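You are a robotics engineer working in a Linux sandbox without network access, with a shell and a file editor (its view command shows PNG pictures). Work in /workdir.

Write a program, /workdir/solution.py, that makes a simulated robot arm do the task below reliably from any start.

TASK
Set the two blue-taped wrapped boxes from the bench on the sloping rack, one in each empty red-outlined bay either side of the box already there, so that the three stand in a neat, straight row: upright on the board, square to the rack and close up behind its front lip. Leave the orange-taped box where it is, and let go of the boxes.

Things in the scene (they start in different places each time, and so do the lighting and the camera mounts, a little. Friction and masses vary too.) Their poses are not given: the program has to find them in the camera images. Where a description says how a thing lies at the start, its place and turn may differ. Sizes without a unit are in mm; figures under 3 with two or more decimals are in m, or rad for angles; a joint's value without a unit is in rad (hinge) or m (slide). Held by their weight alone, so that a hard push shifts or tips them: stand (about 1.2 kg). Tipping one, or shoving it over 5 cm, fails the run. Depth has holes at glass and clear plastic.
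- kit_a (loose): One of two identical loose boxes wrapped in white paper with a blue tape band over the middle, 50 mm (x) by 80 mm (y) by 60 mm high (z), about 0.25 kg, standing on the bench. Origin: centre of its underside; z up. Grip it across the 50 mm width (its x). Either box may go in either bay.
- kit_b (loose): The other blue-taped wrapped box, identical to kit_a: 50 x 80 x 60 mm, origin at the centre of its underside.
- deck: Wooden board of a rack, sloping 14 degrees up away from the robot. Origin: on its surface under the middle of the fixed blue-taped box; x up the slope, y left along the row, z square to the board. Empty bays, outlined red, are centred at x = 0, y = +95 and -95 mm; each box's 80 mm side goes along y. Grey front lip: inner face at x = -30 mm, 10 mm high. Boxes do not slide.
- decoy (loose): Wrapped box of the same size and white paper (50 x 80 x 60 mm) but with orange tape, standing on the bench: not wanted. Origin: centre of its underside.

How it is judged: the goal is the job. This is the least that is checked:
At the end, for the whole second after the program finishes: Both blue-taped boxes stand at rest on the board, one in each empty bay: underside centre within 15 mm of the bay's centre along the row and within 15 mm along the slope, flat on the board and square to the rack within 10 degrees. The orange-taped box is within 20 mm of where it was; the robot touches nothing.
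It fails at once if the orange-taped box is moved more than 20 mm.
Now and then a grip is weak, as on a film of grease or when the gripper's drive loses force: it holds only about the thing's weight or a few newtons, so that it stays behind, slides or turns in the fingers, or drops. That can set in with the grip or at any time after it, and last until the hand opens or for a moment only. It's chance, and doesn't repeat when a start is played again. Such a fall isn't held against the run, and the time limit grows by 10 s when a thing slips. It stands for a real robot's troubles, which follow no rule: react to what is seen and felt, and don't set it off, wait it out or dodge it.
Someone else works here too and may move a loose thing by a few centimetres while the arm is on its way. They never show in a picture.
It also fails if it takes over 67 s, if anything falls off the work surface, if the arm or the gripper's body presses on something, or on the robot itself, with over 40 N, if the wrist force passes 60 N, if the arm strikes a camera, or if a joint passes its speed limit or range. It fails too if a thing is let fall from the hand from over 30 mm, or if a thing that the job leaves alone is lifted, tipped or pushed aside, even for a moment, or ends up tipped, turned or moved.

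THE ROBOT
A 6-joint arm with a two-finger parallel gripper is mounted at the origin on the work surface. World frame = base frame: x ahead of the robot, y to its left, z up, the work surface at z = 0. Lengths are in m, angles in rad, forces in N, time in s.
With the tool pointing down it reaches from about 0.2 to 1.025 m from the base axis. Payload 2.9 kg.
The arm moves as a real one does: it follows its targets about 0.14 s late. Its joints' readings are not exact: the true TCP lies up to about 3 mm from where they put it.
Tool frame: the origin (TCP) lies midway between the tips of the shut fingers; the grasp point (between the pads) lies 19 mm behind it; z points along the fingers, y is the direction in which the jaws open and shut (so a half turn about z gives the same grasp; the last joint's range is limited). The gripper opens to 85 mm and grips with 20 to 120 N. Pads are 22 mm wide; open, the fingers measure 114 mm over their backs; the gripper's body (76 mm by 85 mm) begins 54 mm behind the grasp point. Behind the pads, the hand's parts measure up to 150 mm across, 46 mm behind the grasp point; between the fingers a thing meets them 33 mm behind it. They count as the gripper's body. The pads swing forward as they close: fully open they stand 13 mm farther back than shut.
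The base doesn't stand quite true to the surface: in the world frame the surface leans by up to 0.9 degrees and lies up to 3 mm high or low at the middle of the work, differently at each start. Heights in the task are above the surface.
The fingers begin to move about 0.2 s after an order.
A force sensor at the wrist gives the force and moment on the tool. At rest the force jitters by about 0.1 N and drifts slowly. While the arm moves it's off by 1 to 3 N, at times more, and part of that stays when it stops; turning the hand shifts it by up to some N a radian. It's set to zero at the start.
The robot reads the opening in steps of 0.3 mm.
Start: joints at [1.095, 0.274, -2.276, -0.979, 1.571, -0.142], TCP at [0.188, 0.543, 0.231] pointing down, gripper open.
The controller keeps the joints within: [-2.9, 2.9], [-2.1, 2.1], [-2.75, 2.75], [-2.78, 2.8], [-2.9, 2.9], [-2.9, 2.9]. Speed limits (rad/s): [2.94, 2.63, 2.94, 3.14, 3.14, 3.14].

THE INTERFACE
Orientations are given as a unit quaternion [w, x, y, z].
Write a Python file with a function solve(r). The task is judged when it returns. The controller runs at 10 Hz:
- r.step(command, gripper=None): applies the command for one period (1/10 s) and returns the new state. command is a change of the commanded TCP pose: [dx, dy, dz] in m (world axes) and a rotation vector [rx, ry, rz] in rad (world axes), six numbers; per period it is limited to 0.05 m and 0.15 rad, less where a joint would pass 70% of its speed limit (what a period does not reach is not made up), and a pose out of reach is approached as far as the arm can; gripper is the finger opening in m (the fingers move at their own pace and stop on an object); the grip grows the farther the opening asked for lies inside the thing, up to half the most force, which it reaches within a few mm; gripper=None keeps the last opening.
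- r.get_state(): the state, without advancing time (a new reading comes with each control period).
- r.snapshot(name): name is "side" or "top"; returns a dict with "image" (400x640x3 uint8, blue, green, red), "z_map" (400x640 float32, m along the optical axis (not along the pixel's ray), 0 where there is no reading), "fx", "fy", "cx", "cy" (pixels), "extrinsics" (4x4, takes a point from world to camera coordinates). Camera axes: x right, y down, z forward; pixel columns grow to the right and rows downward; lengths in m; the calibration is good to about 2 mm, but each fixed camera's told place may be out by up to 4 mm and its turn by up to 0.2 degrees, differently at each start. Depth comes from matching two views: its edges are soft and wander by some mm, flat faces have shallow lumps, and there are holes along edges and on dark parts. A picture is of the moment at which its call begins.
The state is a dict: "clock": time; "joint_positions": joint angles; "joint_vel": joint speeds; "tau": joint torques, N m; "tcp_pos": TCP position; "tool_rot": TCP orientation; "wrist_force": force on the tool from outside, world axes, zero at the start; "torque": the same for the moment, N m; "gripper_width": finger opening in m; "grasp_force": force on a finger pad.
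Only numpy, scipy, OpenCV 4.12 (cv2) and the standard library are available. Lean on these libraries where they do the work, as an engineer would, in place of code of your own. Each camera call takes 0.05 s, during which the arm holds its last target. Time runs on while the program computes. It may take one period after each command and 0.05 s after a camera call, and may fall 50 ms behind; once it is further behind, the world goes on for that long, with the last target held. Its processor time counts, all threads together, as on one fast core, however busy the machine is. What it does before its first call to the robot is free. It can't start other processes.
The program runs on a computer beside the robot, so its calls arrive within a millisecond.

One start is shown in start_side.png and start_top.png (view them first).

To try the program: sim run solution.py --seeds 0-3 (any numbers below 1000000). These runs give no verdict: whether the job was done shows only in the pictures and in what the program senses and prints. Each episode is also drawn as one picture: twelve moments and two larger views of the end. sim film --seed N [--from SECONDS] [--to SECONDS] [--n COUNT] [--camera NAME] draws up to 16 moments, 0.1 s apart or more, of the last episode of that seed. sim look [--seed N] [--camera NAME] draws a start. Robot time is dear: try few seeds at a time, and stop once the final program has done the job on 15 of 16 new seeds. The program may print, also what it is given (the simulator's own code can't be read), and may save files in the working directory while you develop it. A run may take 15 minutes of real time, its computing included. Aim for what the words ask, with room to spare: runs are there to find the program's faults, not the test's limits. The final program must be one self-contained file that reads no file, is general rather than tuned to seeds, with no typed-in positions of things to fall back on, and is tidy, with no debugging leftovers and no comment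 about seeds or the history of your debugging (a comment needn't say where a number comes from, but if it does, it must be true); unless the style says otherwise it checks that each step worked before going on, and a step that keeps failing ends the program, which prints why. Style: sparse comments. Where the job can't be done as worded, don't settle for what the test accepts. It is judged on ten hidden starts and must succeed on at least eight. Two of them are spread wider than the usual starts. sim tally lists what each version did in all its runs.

View /workdir/start_side.png

View /workdir/start_top.png

```bash
cd /workdir; ls -la; sim --help; sim run --help; sim look --help; nproc; python3 -V
```

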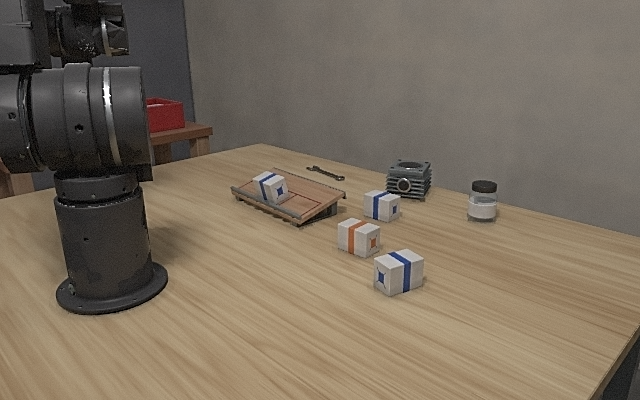

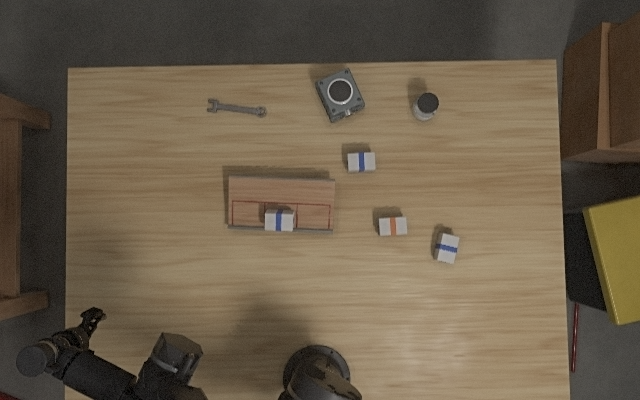

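```text
total 704
drwxr-xr-x  3 agent agent   4096 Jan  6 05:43 .
drwxr-xr-x 23 root  root    4096 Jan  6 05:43 ..
drwxr-xr-x  2 agent agent   4096 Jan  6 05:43 pics
-rw-r--r--  1 agent agent 361394 Jan  1  1970 start_side.png
-rw-r--r--  1 agent agent 342896 Jan  1  1970 start_top.png
usage: sim [-h] {run,look,film,tally} ...

positional arguments:
  {run,look,film,tally}

options:
  -h, --help            show this help message and exit
usage: sim run [-h] [--seeds SEEDS] [--film] program

positional arguments:
  program

options:
  -h, --help     show this help message and exit
  --seeds SEEDS
  --film
usage: sim look [-h] [--seed SEED] [--camera CAMERA]

options:
  -h, --help       show this help message and exit
  --seed SEED
  --camera CAMERA
4
Python 3.13.15
```

```bash
cd /workdir; mkdir -p data; cat > probe.py <<'E'
import numpy as np, pickle, time, os
def solve(r):
    s=r.get_state(); print(s)
    d={'s':s}
    for n in ('top','side'):
        d[n]=[r.snapshot(n) for i in range(4)]
    print(r.get_state()['clock'])
    for n in ('top','side'):
        a=d[n][0]; print(n,a['fx'],a['fy'],a['cx'],a['cy'],np.linalg.inv(a['extrinsics']).round(3))
    k=len(os.listdir('/workdir/data'))
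    pickle.dump(d,open('/workdir/data/%d_%d.pkl'%(time.time(),os.getpid()),'wb'))
E
sim run probe.py --seeds 0-5; ls data pics; sim tally
```

```text
seed 0: ran (1.7 s)
  peaks (forces smoothed over 0.04 s; joint_speed as a share of its limit): {'wrist_N': 0.02, 'joint_speed': 0.0}
  printed:
    {'clock': 0.0, 'joint_positions': array([ 1.09469736,  0.27429483, -2.27617777, -0.97846803,  1.57080081,
           -0.14231009]), 'joint_vel': array([ 1.70746497e-03, -1.04945657e-03, -3.44345848e-03, -1.71607450e-03,
           -2.80489100e-03, -5.54179220e-05]), 'tau': array([-5.95416849e-02, -4.02613230e+01,  2.74358042e+01, -8.56137096e+00,
           -9.01924976e-03,  1.91001009e-03]), 'tcp_pos': array([0.18823561, 0.54290741, 0.23079559]), 'tool_rot': array([ 2.74937236e-04,  8.14746786e-01,  5.79816618e-01, -5.37937390e-04]), 'wrist_force': array([0., 0., 0.]), 'torque': array([-4.03193352e-05, -5.67305928e-04,  3.43169256e-04]), 'grasp_force': 0.0, 'gripper_width': 0.085284}
    0.4
    top 510.19415996868 510.19415996868 330.54386515038783 200.13899322116737 [[-0.006 -0.998  0.061  0.424]
     [-1.     0.006  0.006 -0.083]
     [-0.007 -0.061 -0.998  1.534]
     [ 0.     0.     0.     1.   ]]
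    side 491.5070635423023 491.5070635423023 321.3920494218687 199.65674321744208 [[ 0.706 -0.213  0.676 -0.312]
     [-0.708 -0.218  0.671 -0.899]
     [ 0.004 -0.952 -0.305  0.43 ]
     [ 0.     0.     0.     1.   ]]
seed 1: ran (1.7 s)
  peaks (forces smoothed over 0.04 s; joint_speed as a share of its limit): {'wrist_N': 0.02, 'joint_speed': 0.0}
  printed:
    {'clock': 0.0, 'joint_positions': array([ 1.09471052,  0.27429411, -2.27619145, -0.97847207,  1.57080262,
           -0.14229774]), 'joint_vel': array([-0.00067036,  0.00071983, -0.00332846, -0.00036317,  0.00399472,
            0.00297294]), 'tau': array([-5.42991683e-01, -3.95940344e+01,  2.78444122e+01, -6.35727059e+00,
           -1.00723096e-02,  4.46433014e-03]), 'tcp_pos': array([0.18822522, 0.54290448, 0.23079088]), 'tool_rot': array([ 2.76185089e-04,  8.14746551e-01,  5.79816942e-01, -5.42312130e-04]), 'wrist_force': array([0., 0., 0.]), 'torque': array([0.0065754 , 0.00438335, 0.00247768]), 'grasp_force': 0.0, 'gripper_width': 0.085284}
    0.4
    top 510.19415996868 510.19415996868 330.54386515038783 200.13899322116737 [[-2.000e-02 -9.980e-01  5.600e-02  4.280e-01]
     [-1.000e+00  2.000e-02 -0.000e+00 -5.900e-02]
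     [-1.000e-03 -5.600e-02 -9.980e-01  1.555e+00]
     [ 0.000e+00  0.000e+00  0.000e+00  1.000e+00]]
    side 491.5070635423023 491.5070635423023 321.3920494218687 199.65674321744208 [[ 0.698 -0.259  0.668 -0.307]
     [-0.715 -0.209  0.667 -0.88 ]
     [-0.033 -0.943 -0.331  0.458]
     [ 0.     0.     0.     1.   ]]
seed 2: ran (1.7 s)
  peaks (forces smoothed over 0.04 s; joint_speed as a share of its limit): {'wrist_N': 0.02, 'joint_speed': 0.0}
  printed:
    {'clock': 0.0, 'joint_positions': array([ 1.0947065 ,  0.27430039, -2.27617964, -0.97846868,  1.57079687,
           -0.14229414]), 'joint_vel': array([-0.00112648, -0.0014006 ,  0.00217592,  0.00103025,  0.00199723,
           -0.00275763]), 'tau': array([ 5.59530897e-02, -4.04262607e+01,  1.97856100e+01, -8.55636039e+00,
           -7.02233680e-03, -3.32834876e-03]), 'tcp_pos': array([0.18823082, 0.54290752, 0.23079175]), 'tool_rot': array([ 2.78245825e-04,  8.14748759e-01,  5.79813842e-01, -5.40042925e-04]), 'wrist_force': array([0., 0., 0.]), 'torque': array([-0.00010094,  0.00095526,  0.00072036]), 'grasp_force': 0.0, 'gripper_width': 0.085284}
    0.4
    top 510.19415996868 510.19415996868 330.54386515038783 200.13899322116737 [[ 0.015 -0.998  0.068  0.414]
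     [-1.    -0.016 -0.009 -0.059]
     [ 0.01  -0.068 -0.998  1.556]
     [ 0.     0.     0.     1.   ]]
    side 491.5070635423023 491.5070635423023 321.3920494218687 199.65674321744208 [[ 0.692 -0.233  0.683 -0.318]
     [-0.722 -0.23   0.653 -0.883]
     [ 0.005 -0.945 -0.327  0.458]
     [ 0.     0.     0.     1.   ]]
seed 3: ran (1.7 s)
  peaks (forces smoothed over 0.04 s; joint_speed as a share of its limit): {'wrist_N': 0.04, 'joint_speed': 0.0}
  printed:
    {'clock': 0.0, 'joint_positions': array([ 1.09469228,  0.27429968, -2.27618419, -0.97846938,  1.5708069 ,
           -0.14230019]), 'joint_vel': array([-0.00169969,  0.0017712 ,  0.00057643,  0.00200721, -0.00093562,
           -0.0021301 ]), 'tau': array([ 6.03705043e-01, -4.04413013e+01,  2.73324383e+01, -6.33568205e+00,
            8.39007883e-03, -6.58737444e-04]), 'tcp_pos': array([0.18823552, 0.54290394, 0.2307903 ]), 'tool_rot': array([ 2.74502748e-04,  8.14751129e-01,  5.79810510e-01, -5.43741084e-04]), 'wrist_force': array([0., 0., 0.]), 'torque': array([-0.00517645,  0.00081077,  0.00394614]), 'grasp_force': 0.0, 'gripper_width': 0.085284}
    0.4
    top 510.19415996868 510.19415996868 330.54386515038783 200.13899322116737 [[ 0.023 -0.998  0.057  0.408]
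     [-1.    -0.023  0.012 -0.066]
     [-0.011 -0.057 -0.998  1.554]
     [ 0.     0.     0.     1.   ]]
    side 491.5070635423023 491.5070635423023 321.3920494218687 199.65674321744208 [[ 0.693 -0.197  0.693 -0.339]
     [-0.72  -0.215  0.659 -0.875]
     [ 0.019 -0.956 -0.292  0.415]
     [ 0.     0.     0.     1.   ]]
seed 4: ran (1.7 s)
  peaks (forces smoothed over 0.04 s; joint_speed as a share of its limit): {'wrist_N': 0.02, 'joint_speed': 0.0}
  printed:
    {'clock': 0.0, 'joint_positions': array([ 1.09470851,  0.27429437, -2.27618951, -0.97846463,  1.57080323,
           -0.14230038]), 'joint_vel': array([-0.00041138,  0.00086913, -0.0012434 , -0.00201057, -0.00139849,
            0.00093921]), 'tau': array([-3.80174312e-01, -4.95894137e+01,  2.78401789e+01, -6.35635821e+00,
           -1.52453974e-02, -2.54217151e-03]), 'tcp_pos': array([0.18822587, 0.54290357, 0.23078982]), 'tool_rot': array([ 2.77227132e-04,  8.14746364e-01,  5.79817202e-01, -5.45009322e-04]), 'wrist_force': array([0., 0., 0.]), 'torque': array([ 0.00091826, -0.00171745,  0.00803684]), 'grasp_force': 0.0, 'gripper_width': 0.085284}
    0.4
    top 510.19415996868 510.19415996868 330.54386515038783 200.13899322116737 [[ 0.013 -0.998  0.063  0.423]
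     [-1.    -0.013  0.009 -0.069]
     [-0.009 -0.063 -0.998  1.562]
     [ 0.     0.     0.     1.   ]]
    side 491.5070635423023 491.5070635423023 321.3920494218687 199.65674321744208 [[ 0.726 -0.234  0.647 -0.292]
     [-0.688 -0.243  0.684 -0.906]
     [-0.003 -0.941 -0.337  0.475]
     [ 0.     0.     0.     1.   ]]
seed 5: ran (1.7 s)
  peaks (forces smoothed over 0.04 s; joint_speed as a share of its limit): {'wrist_N': 0.02, 'joint_speed': 0.0}
  printed:
    {'clock': 0.0, 'joint_positions': array([ 1.09470423,  0.27429591, -2.27618173, -0.9784764 ,  1.57080428,
           -0.14230645]), 'joint_vel': array([ 0.00081194,  0.00377772, -0.0018106 , -0.00377938,  0.00101704,
           -0.00043591]), 'tau': array([-7.84309544e-02, -5.06827299e+01,  2.73086769e+01, -6.33651949e+00,
           -1.60615112e-02,  2.25327326e-03]), 'tcp_pos': array([0.18823104, 0.54290879, 0.23079522]), 'tool_rot': array([ 2.72636587e-04,  8.14745849e-01,  5.79817935e-01, -5.37252350e-04]), 'wrist_force': array([0., 0., 0.]), 'torque': array([-0.00773458, -0.00272034, -0.00065987]), 'grasp_force': 0.0, 'gripper_width': 0.085284}
    0.4
    top 510.19415996868 510.19415996868 330.54386515038783 200.13899322116737 [[-1.500e-02 -9.980e-01  5.600e-02  4.180e-01]
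     [-1.000e+00  1.500e-02 -1.000e-03 -6.800e-02]
     [ 0.000e+00 -5.600e-02 -9.980e-01  1.544e+00]
     [ 0.000e+00  0.000e+00  0.000e+00  1.000e+00]]
    side 491.5070635423023 491.5070635423023 321.3920494218687 199.65674321744208 [[ 0.693 -0.237  0.681 -0.328]
     [-0.72  -0.181  0.67  -0.889]
     [-0.035 -0.954 -0.296  0.441]
     [ 0.     0.     0.     1.   ]]
6 run
data:
1799214211_861.pkl
1799214211_862.pkl
1799214212_864.pkl
1799214212_866.pkl
1799214219_2158.pkl
1799214219_2161.pkl

pics:
version 1, probe.py: 6 runs, on seeds 0-5; peak wrist force 0 N, highest fall 0 mm, largest shift of a thing to be left alone 0 mm
The program as it stands hasn't run.
```

```bash
cd /workdir; cat > viz.py <<'E'
import pickle,glob,numpy as np,cv2
fs=sorted(glob.glob('data/*.pkl'))
D=[pickle.load(open(f,'rb')) for f in fs]
def cloud(a):
    v,u=np.mgrid[:400,:640]; z=a['z_map']
    P=np.stack([(u-a['cx'])/a['fx']*z,(v-a['cy'])/a['fy']*z,z],-1)
    T=np.linalg.inv(a['extrinsics']); return P@T[:3,:3].T+T[:3,3]
if __name__=='__main__':
  cv2.imwrite('all.png',np.vstack([np.hstack([d['top'][0]['image'],d['side'][0]['image']]) for d in D[:4]]))
  d=D[0]; rows=[]
  for n,(x,y) in (('top',(200,120)),('side',(200,150))):
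    a=d[n][0]; P=cloud(a)
    h=cv2.applyColorMap(np.clip((P[...,2]+.015)/.12*255,0,255).astype('u1'),cv2.COLORMAP_TURBO); h[a['z_map']==0]=0
    rows.append(np.hstack([cv2.resize(i[y:y+170,x:x+280],None,fx=3.4,fy=3.4,interpolation=cv2.INTER_NEAREST) for i in (a['image'],h)]))
    b=d[n][1]; m=(a['z_map']>0)&(b['z_map']>0)
    print(n,np.percentile(abs(a['z_map']-b['z_map'])[m],[50,90]),np.std(a['image'].astype(float)-b['image']))
  cv2.imwrite('z.png',np.vstack(rows))
E
python3 viz.py
```

View /workdir/all.png

View /workdir/z.png

```text
top [0.00428057 0.01229179] 3.6103971676118
side [0.00324732 0.01657104] 4.355553219807922
```

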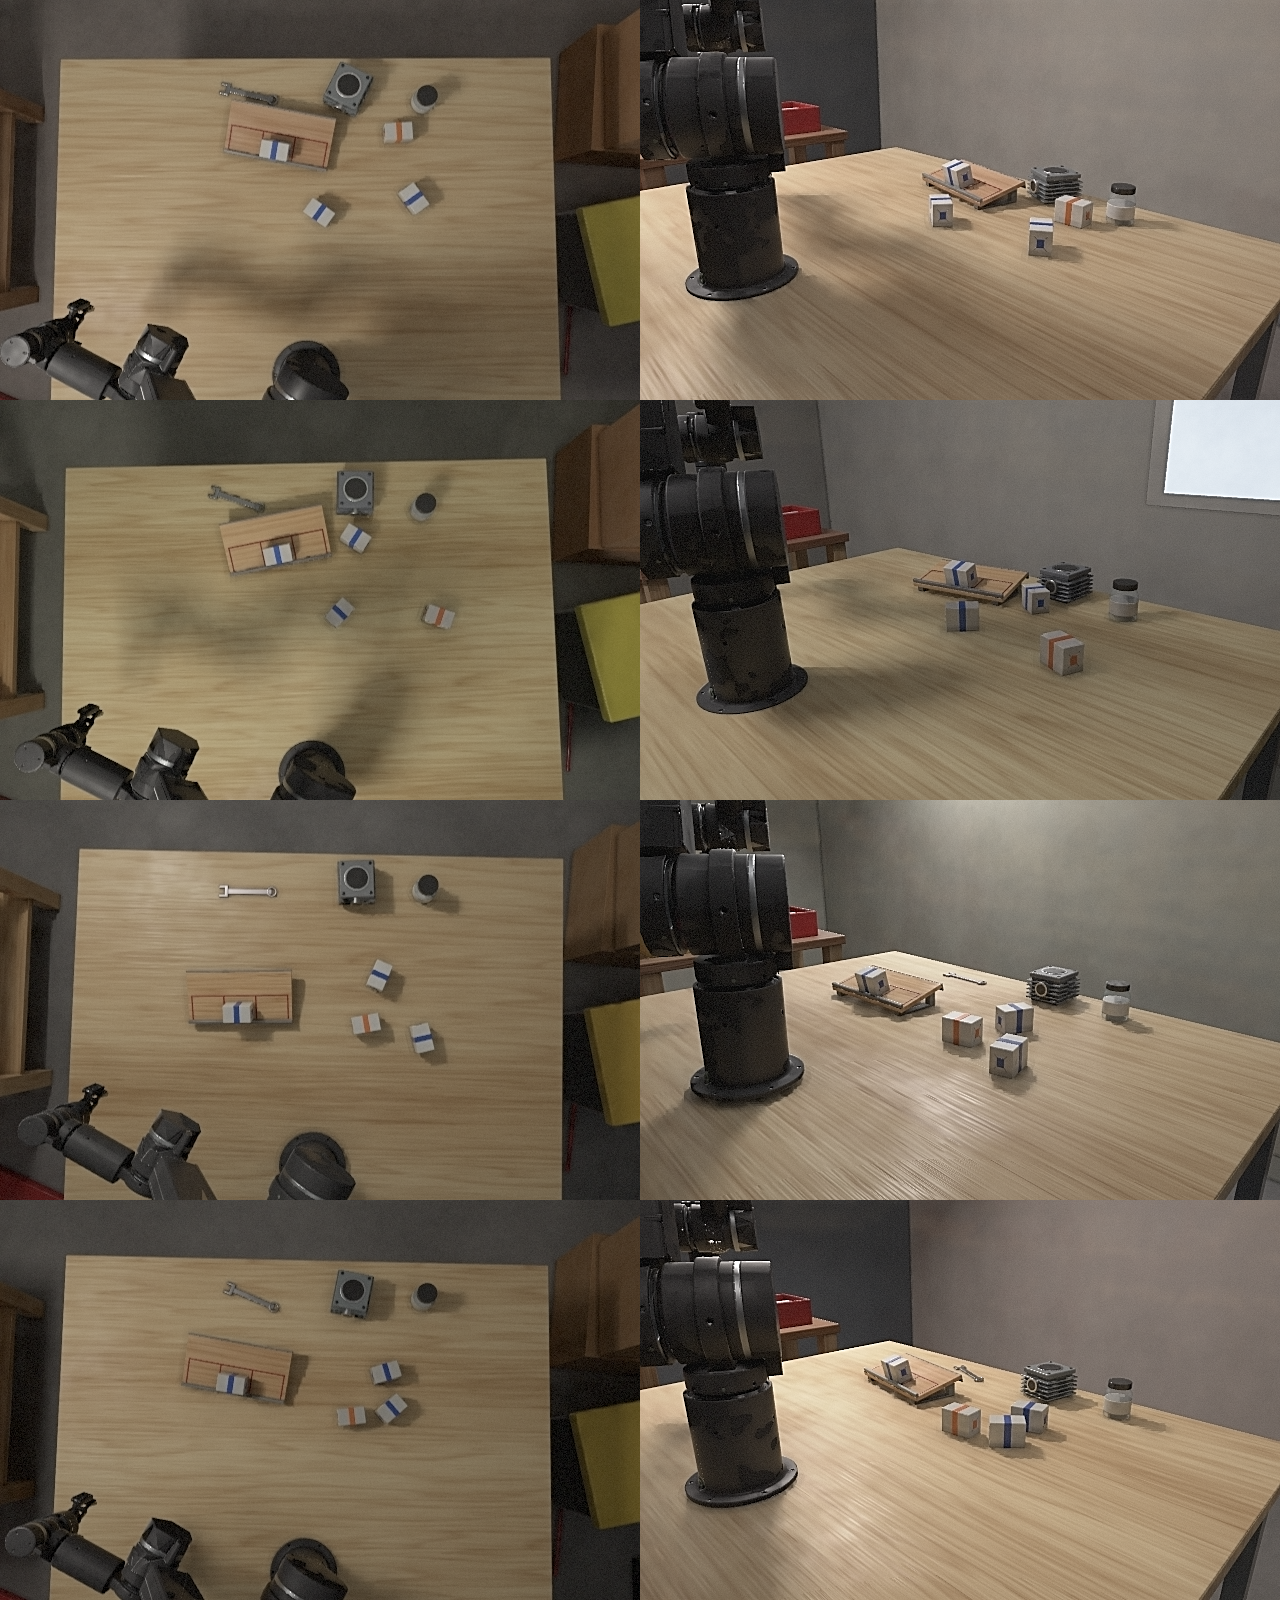

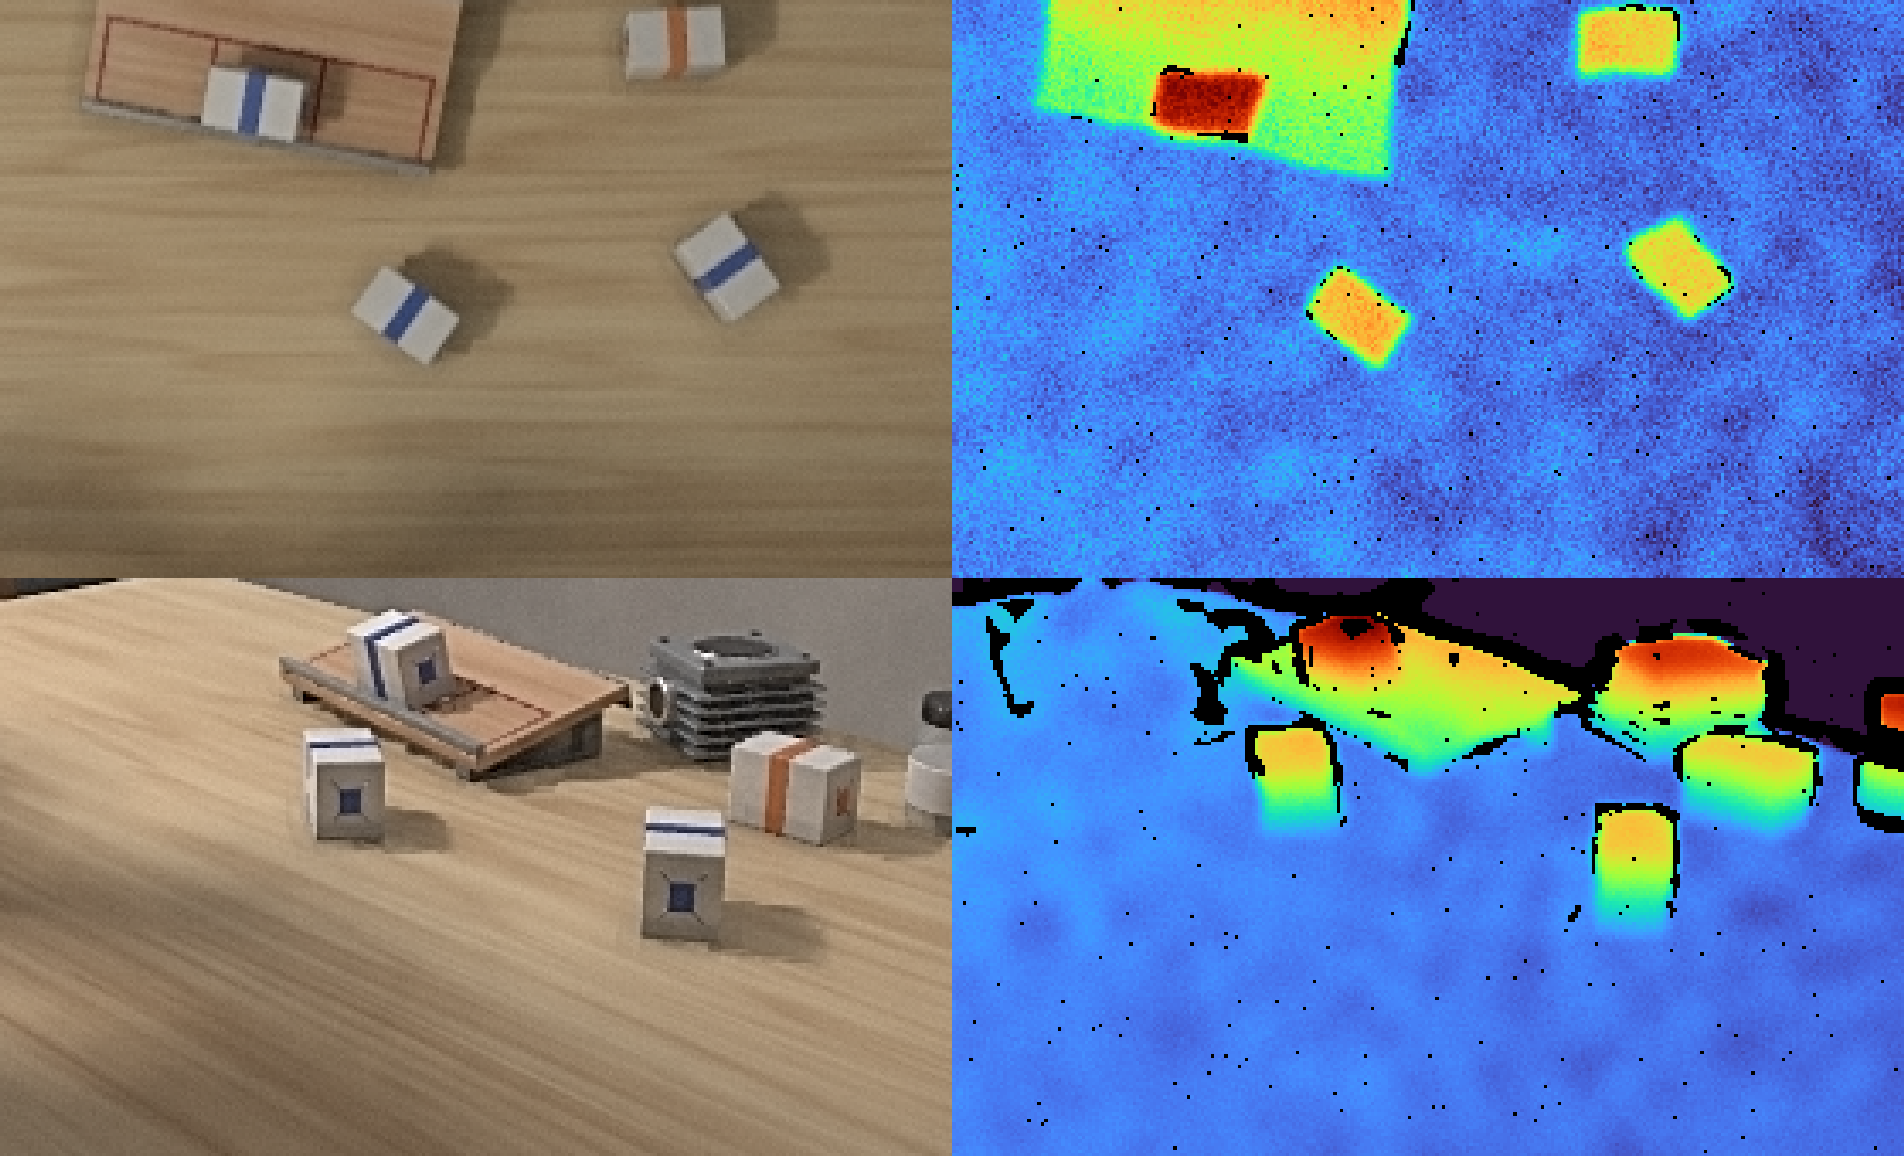

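```bash
cd /workdir; cat > a1.py <<'E'
from viz import *
np.set_printoptions(precision=4,suppress=True)
def plane(P,tol=.008):
    m=np.ones(len(P),bool)
    for i in range(5):
        c=np.linalg.lstsq(np.c_[P[m,:2],np.ones(m.sum())],P[m,2],rcond=None)[0]
        m=abs(P[:,2]-P[:,:2]@c[:2]-c[2])<tol
    return c
ims=[]
for d in D:
  for n in ('top','side'):
    a=dict(d[n][0]); Z=np.array([b['z_map'] for b in d[n]]); a['z_map']=Z.sum(0)/np.maximum((Z>0).sum(0),1)
    P=cloud(a); m=(abs(P[...,2])<.025)&(P[...,0]>.2)&(P[...,0]<.8)&(abs(P[...,1])<.45)
    c=plane(P[m]); h=P[...,2]-P[...,:2]@c[:2]-c[2]
    print(n,c,'z mid',c@[.5,0,1],'rms',h[m&(abs(h)<.012)].std())
    if n=='top':
        im=np.mean([b['image'] for b in d[n]],0).astype('f4')
        bl=((im[...,0]-im[...,2])>.25*im[...,0])&(h>.03)&(h<.2)&(im[...,0]>50)
        N,L,S,C=cv2.connectedComponentsWithStats(bl.astype('u1'))
        for k in range(1,N):
            if S[k,4]>10: print('   ',S[k,4],np.median(P[L==k],0),np.median(h[L==k]),np.median(im[L==k],0))
        k=max(range(1,N),key=lambda k:np.median(h[L==k])*(S[k,4]>30)); u,v=C[k].astype(int)
        ims.append(cv2.resize(im[v-55:v+25,u-65:u+65].astype('u1'),None,fx=6,fy=6,interpolation=cv2.INTER_CUBIC))
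cv2.imwrite('z.png',np.vstack([np.hstack(ims[i:i+2]) for i in (0,2,4)]))
E
python3 a1.py
```

View /workdir/z.png

```text
top [-0.0002  0.009   0.0038] z mid 0.0037521621766835444 rms 0.0027962681204887177
    81 [0.6545 0.087  0.098 ] 0.0934183967380336 [116.75  82.    70.5 ]
    73 [ 0.5179 -0.3143  0.06  ] 0.05921678343605778 [101.5   68.5   57.75]
    73 [ 0.4791 -0.0401  0.0656] 0.062085966507587215 [103.5  69.   56.5]
side [-0.0033  0.0111  0.0073] z mid 0.005612421033657906 rms 0.0020743759619500706
top [-0.0127  0.0024  0.0018] z mid -0.004543510985665838 rms 0.002890154216418636
    81 [ 0.698  -0.1363  0.0518] 0.05930870241353038 [100.75  66.75  53.5 ]
    88 [0.6449 0.0922 0.0875] 0.09378030504508619 [118.25   81.625  66.25 ]
    67 [ 0.4761 -0.0841  0.0558] 0.060304037443416975 [75.25 49.5  40.75]
side [-0.0142 -0.0014  0.0025] z mid -0.004587732152954141 rms 0.0023037748238130327
top [ 0.0149  0.0024 -0.0079] z mid -0.000440203362593 rms 0.0028649732955116757
    65 [ 0.5727 -0.1911  0.0584] 0.05825613382376303 [86.5  57.   46.75]
    83 [0.4449 0.2221 0.0941] 0.09466888041599954 [87.25 57.   45.75]
    68 [ 0.3886 -0.3175  0.0565] 0.05928379763715493 [82.875 54.75  45.25 ]
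side [ 0.0154  0.0017 -0.0134] z mid -0.005734468747645938 rms 0.0023482635022864656
top [ 0.0063  0.0106 -0.0029] z mid 0.00028743271139275266 rms 0.002839346743245662
    77 [ 0.6014 -0.2363  0.0599] 0.06139024524780767 [75.25 46.75 38.75]
    84 [0.5547 0.2169 0.0978] 0.09489999908534953 [85.5  56.25 47.25]
    70 [ 0.4951 -0.2533  0.0579] 0.06035995955648924 [74.75 46.75 39.25]
side [ 0.0069  0.0129 -0.0003] z mid 0.003159289792113401 rms 0.002194296420522417
top [-0.0099 -0.003   0.0099] z mid 0.004923388393620874 rms 0.002788943395070605
    66 [ 0.6132 -0.1907  0.0652] 0.06077916742361712 [100.125  72.     62.   ]
    82 [0.5142 0.2134 0.0987] 0.09456210231352341 [94.125 64.    52.5  ]
    63 [ 0.4834 -0.2149  0.0687] 0.06290819251761617 [102.25  72.25  61.5 ]
side [-0.0091 -0.0003  0.0079] z mid 0.0032869573467432904 rms 0.0022222932792581016
top [-0.0022  0.0136  0.0019] z mid 0.0007931197664192307 rms 0.0028431338583171746
    78 [0.4998 0.1445 0.0999] 0.0971678367273702 [107.625  74.125  64.25 ]
    77 [ 0.3889 -0.2436  0.0583] 0.06055627417873956 [91.   58.25 48.25]
    70 [ 0.3125 -0.3177  0.0576] 0.060717324941527755 [91.875 60.875 52.375]
side [0.0021 0.0167 0.0034] z mid 0.004460428910659966 rms 0.002291924376847196
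```

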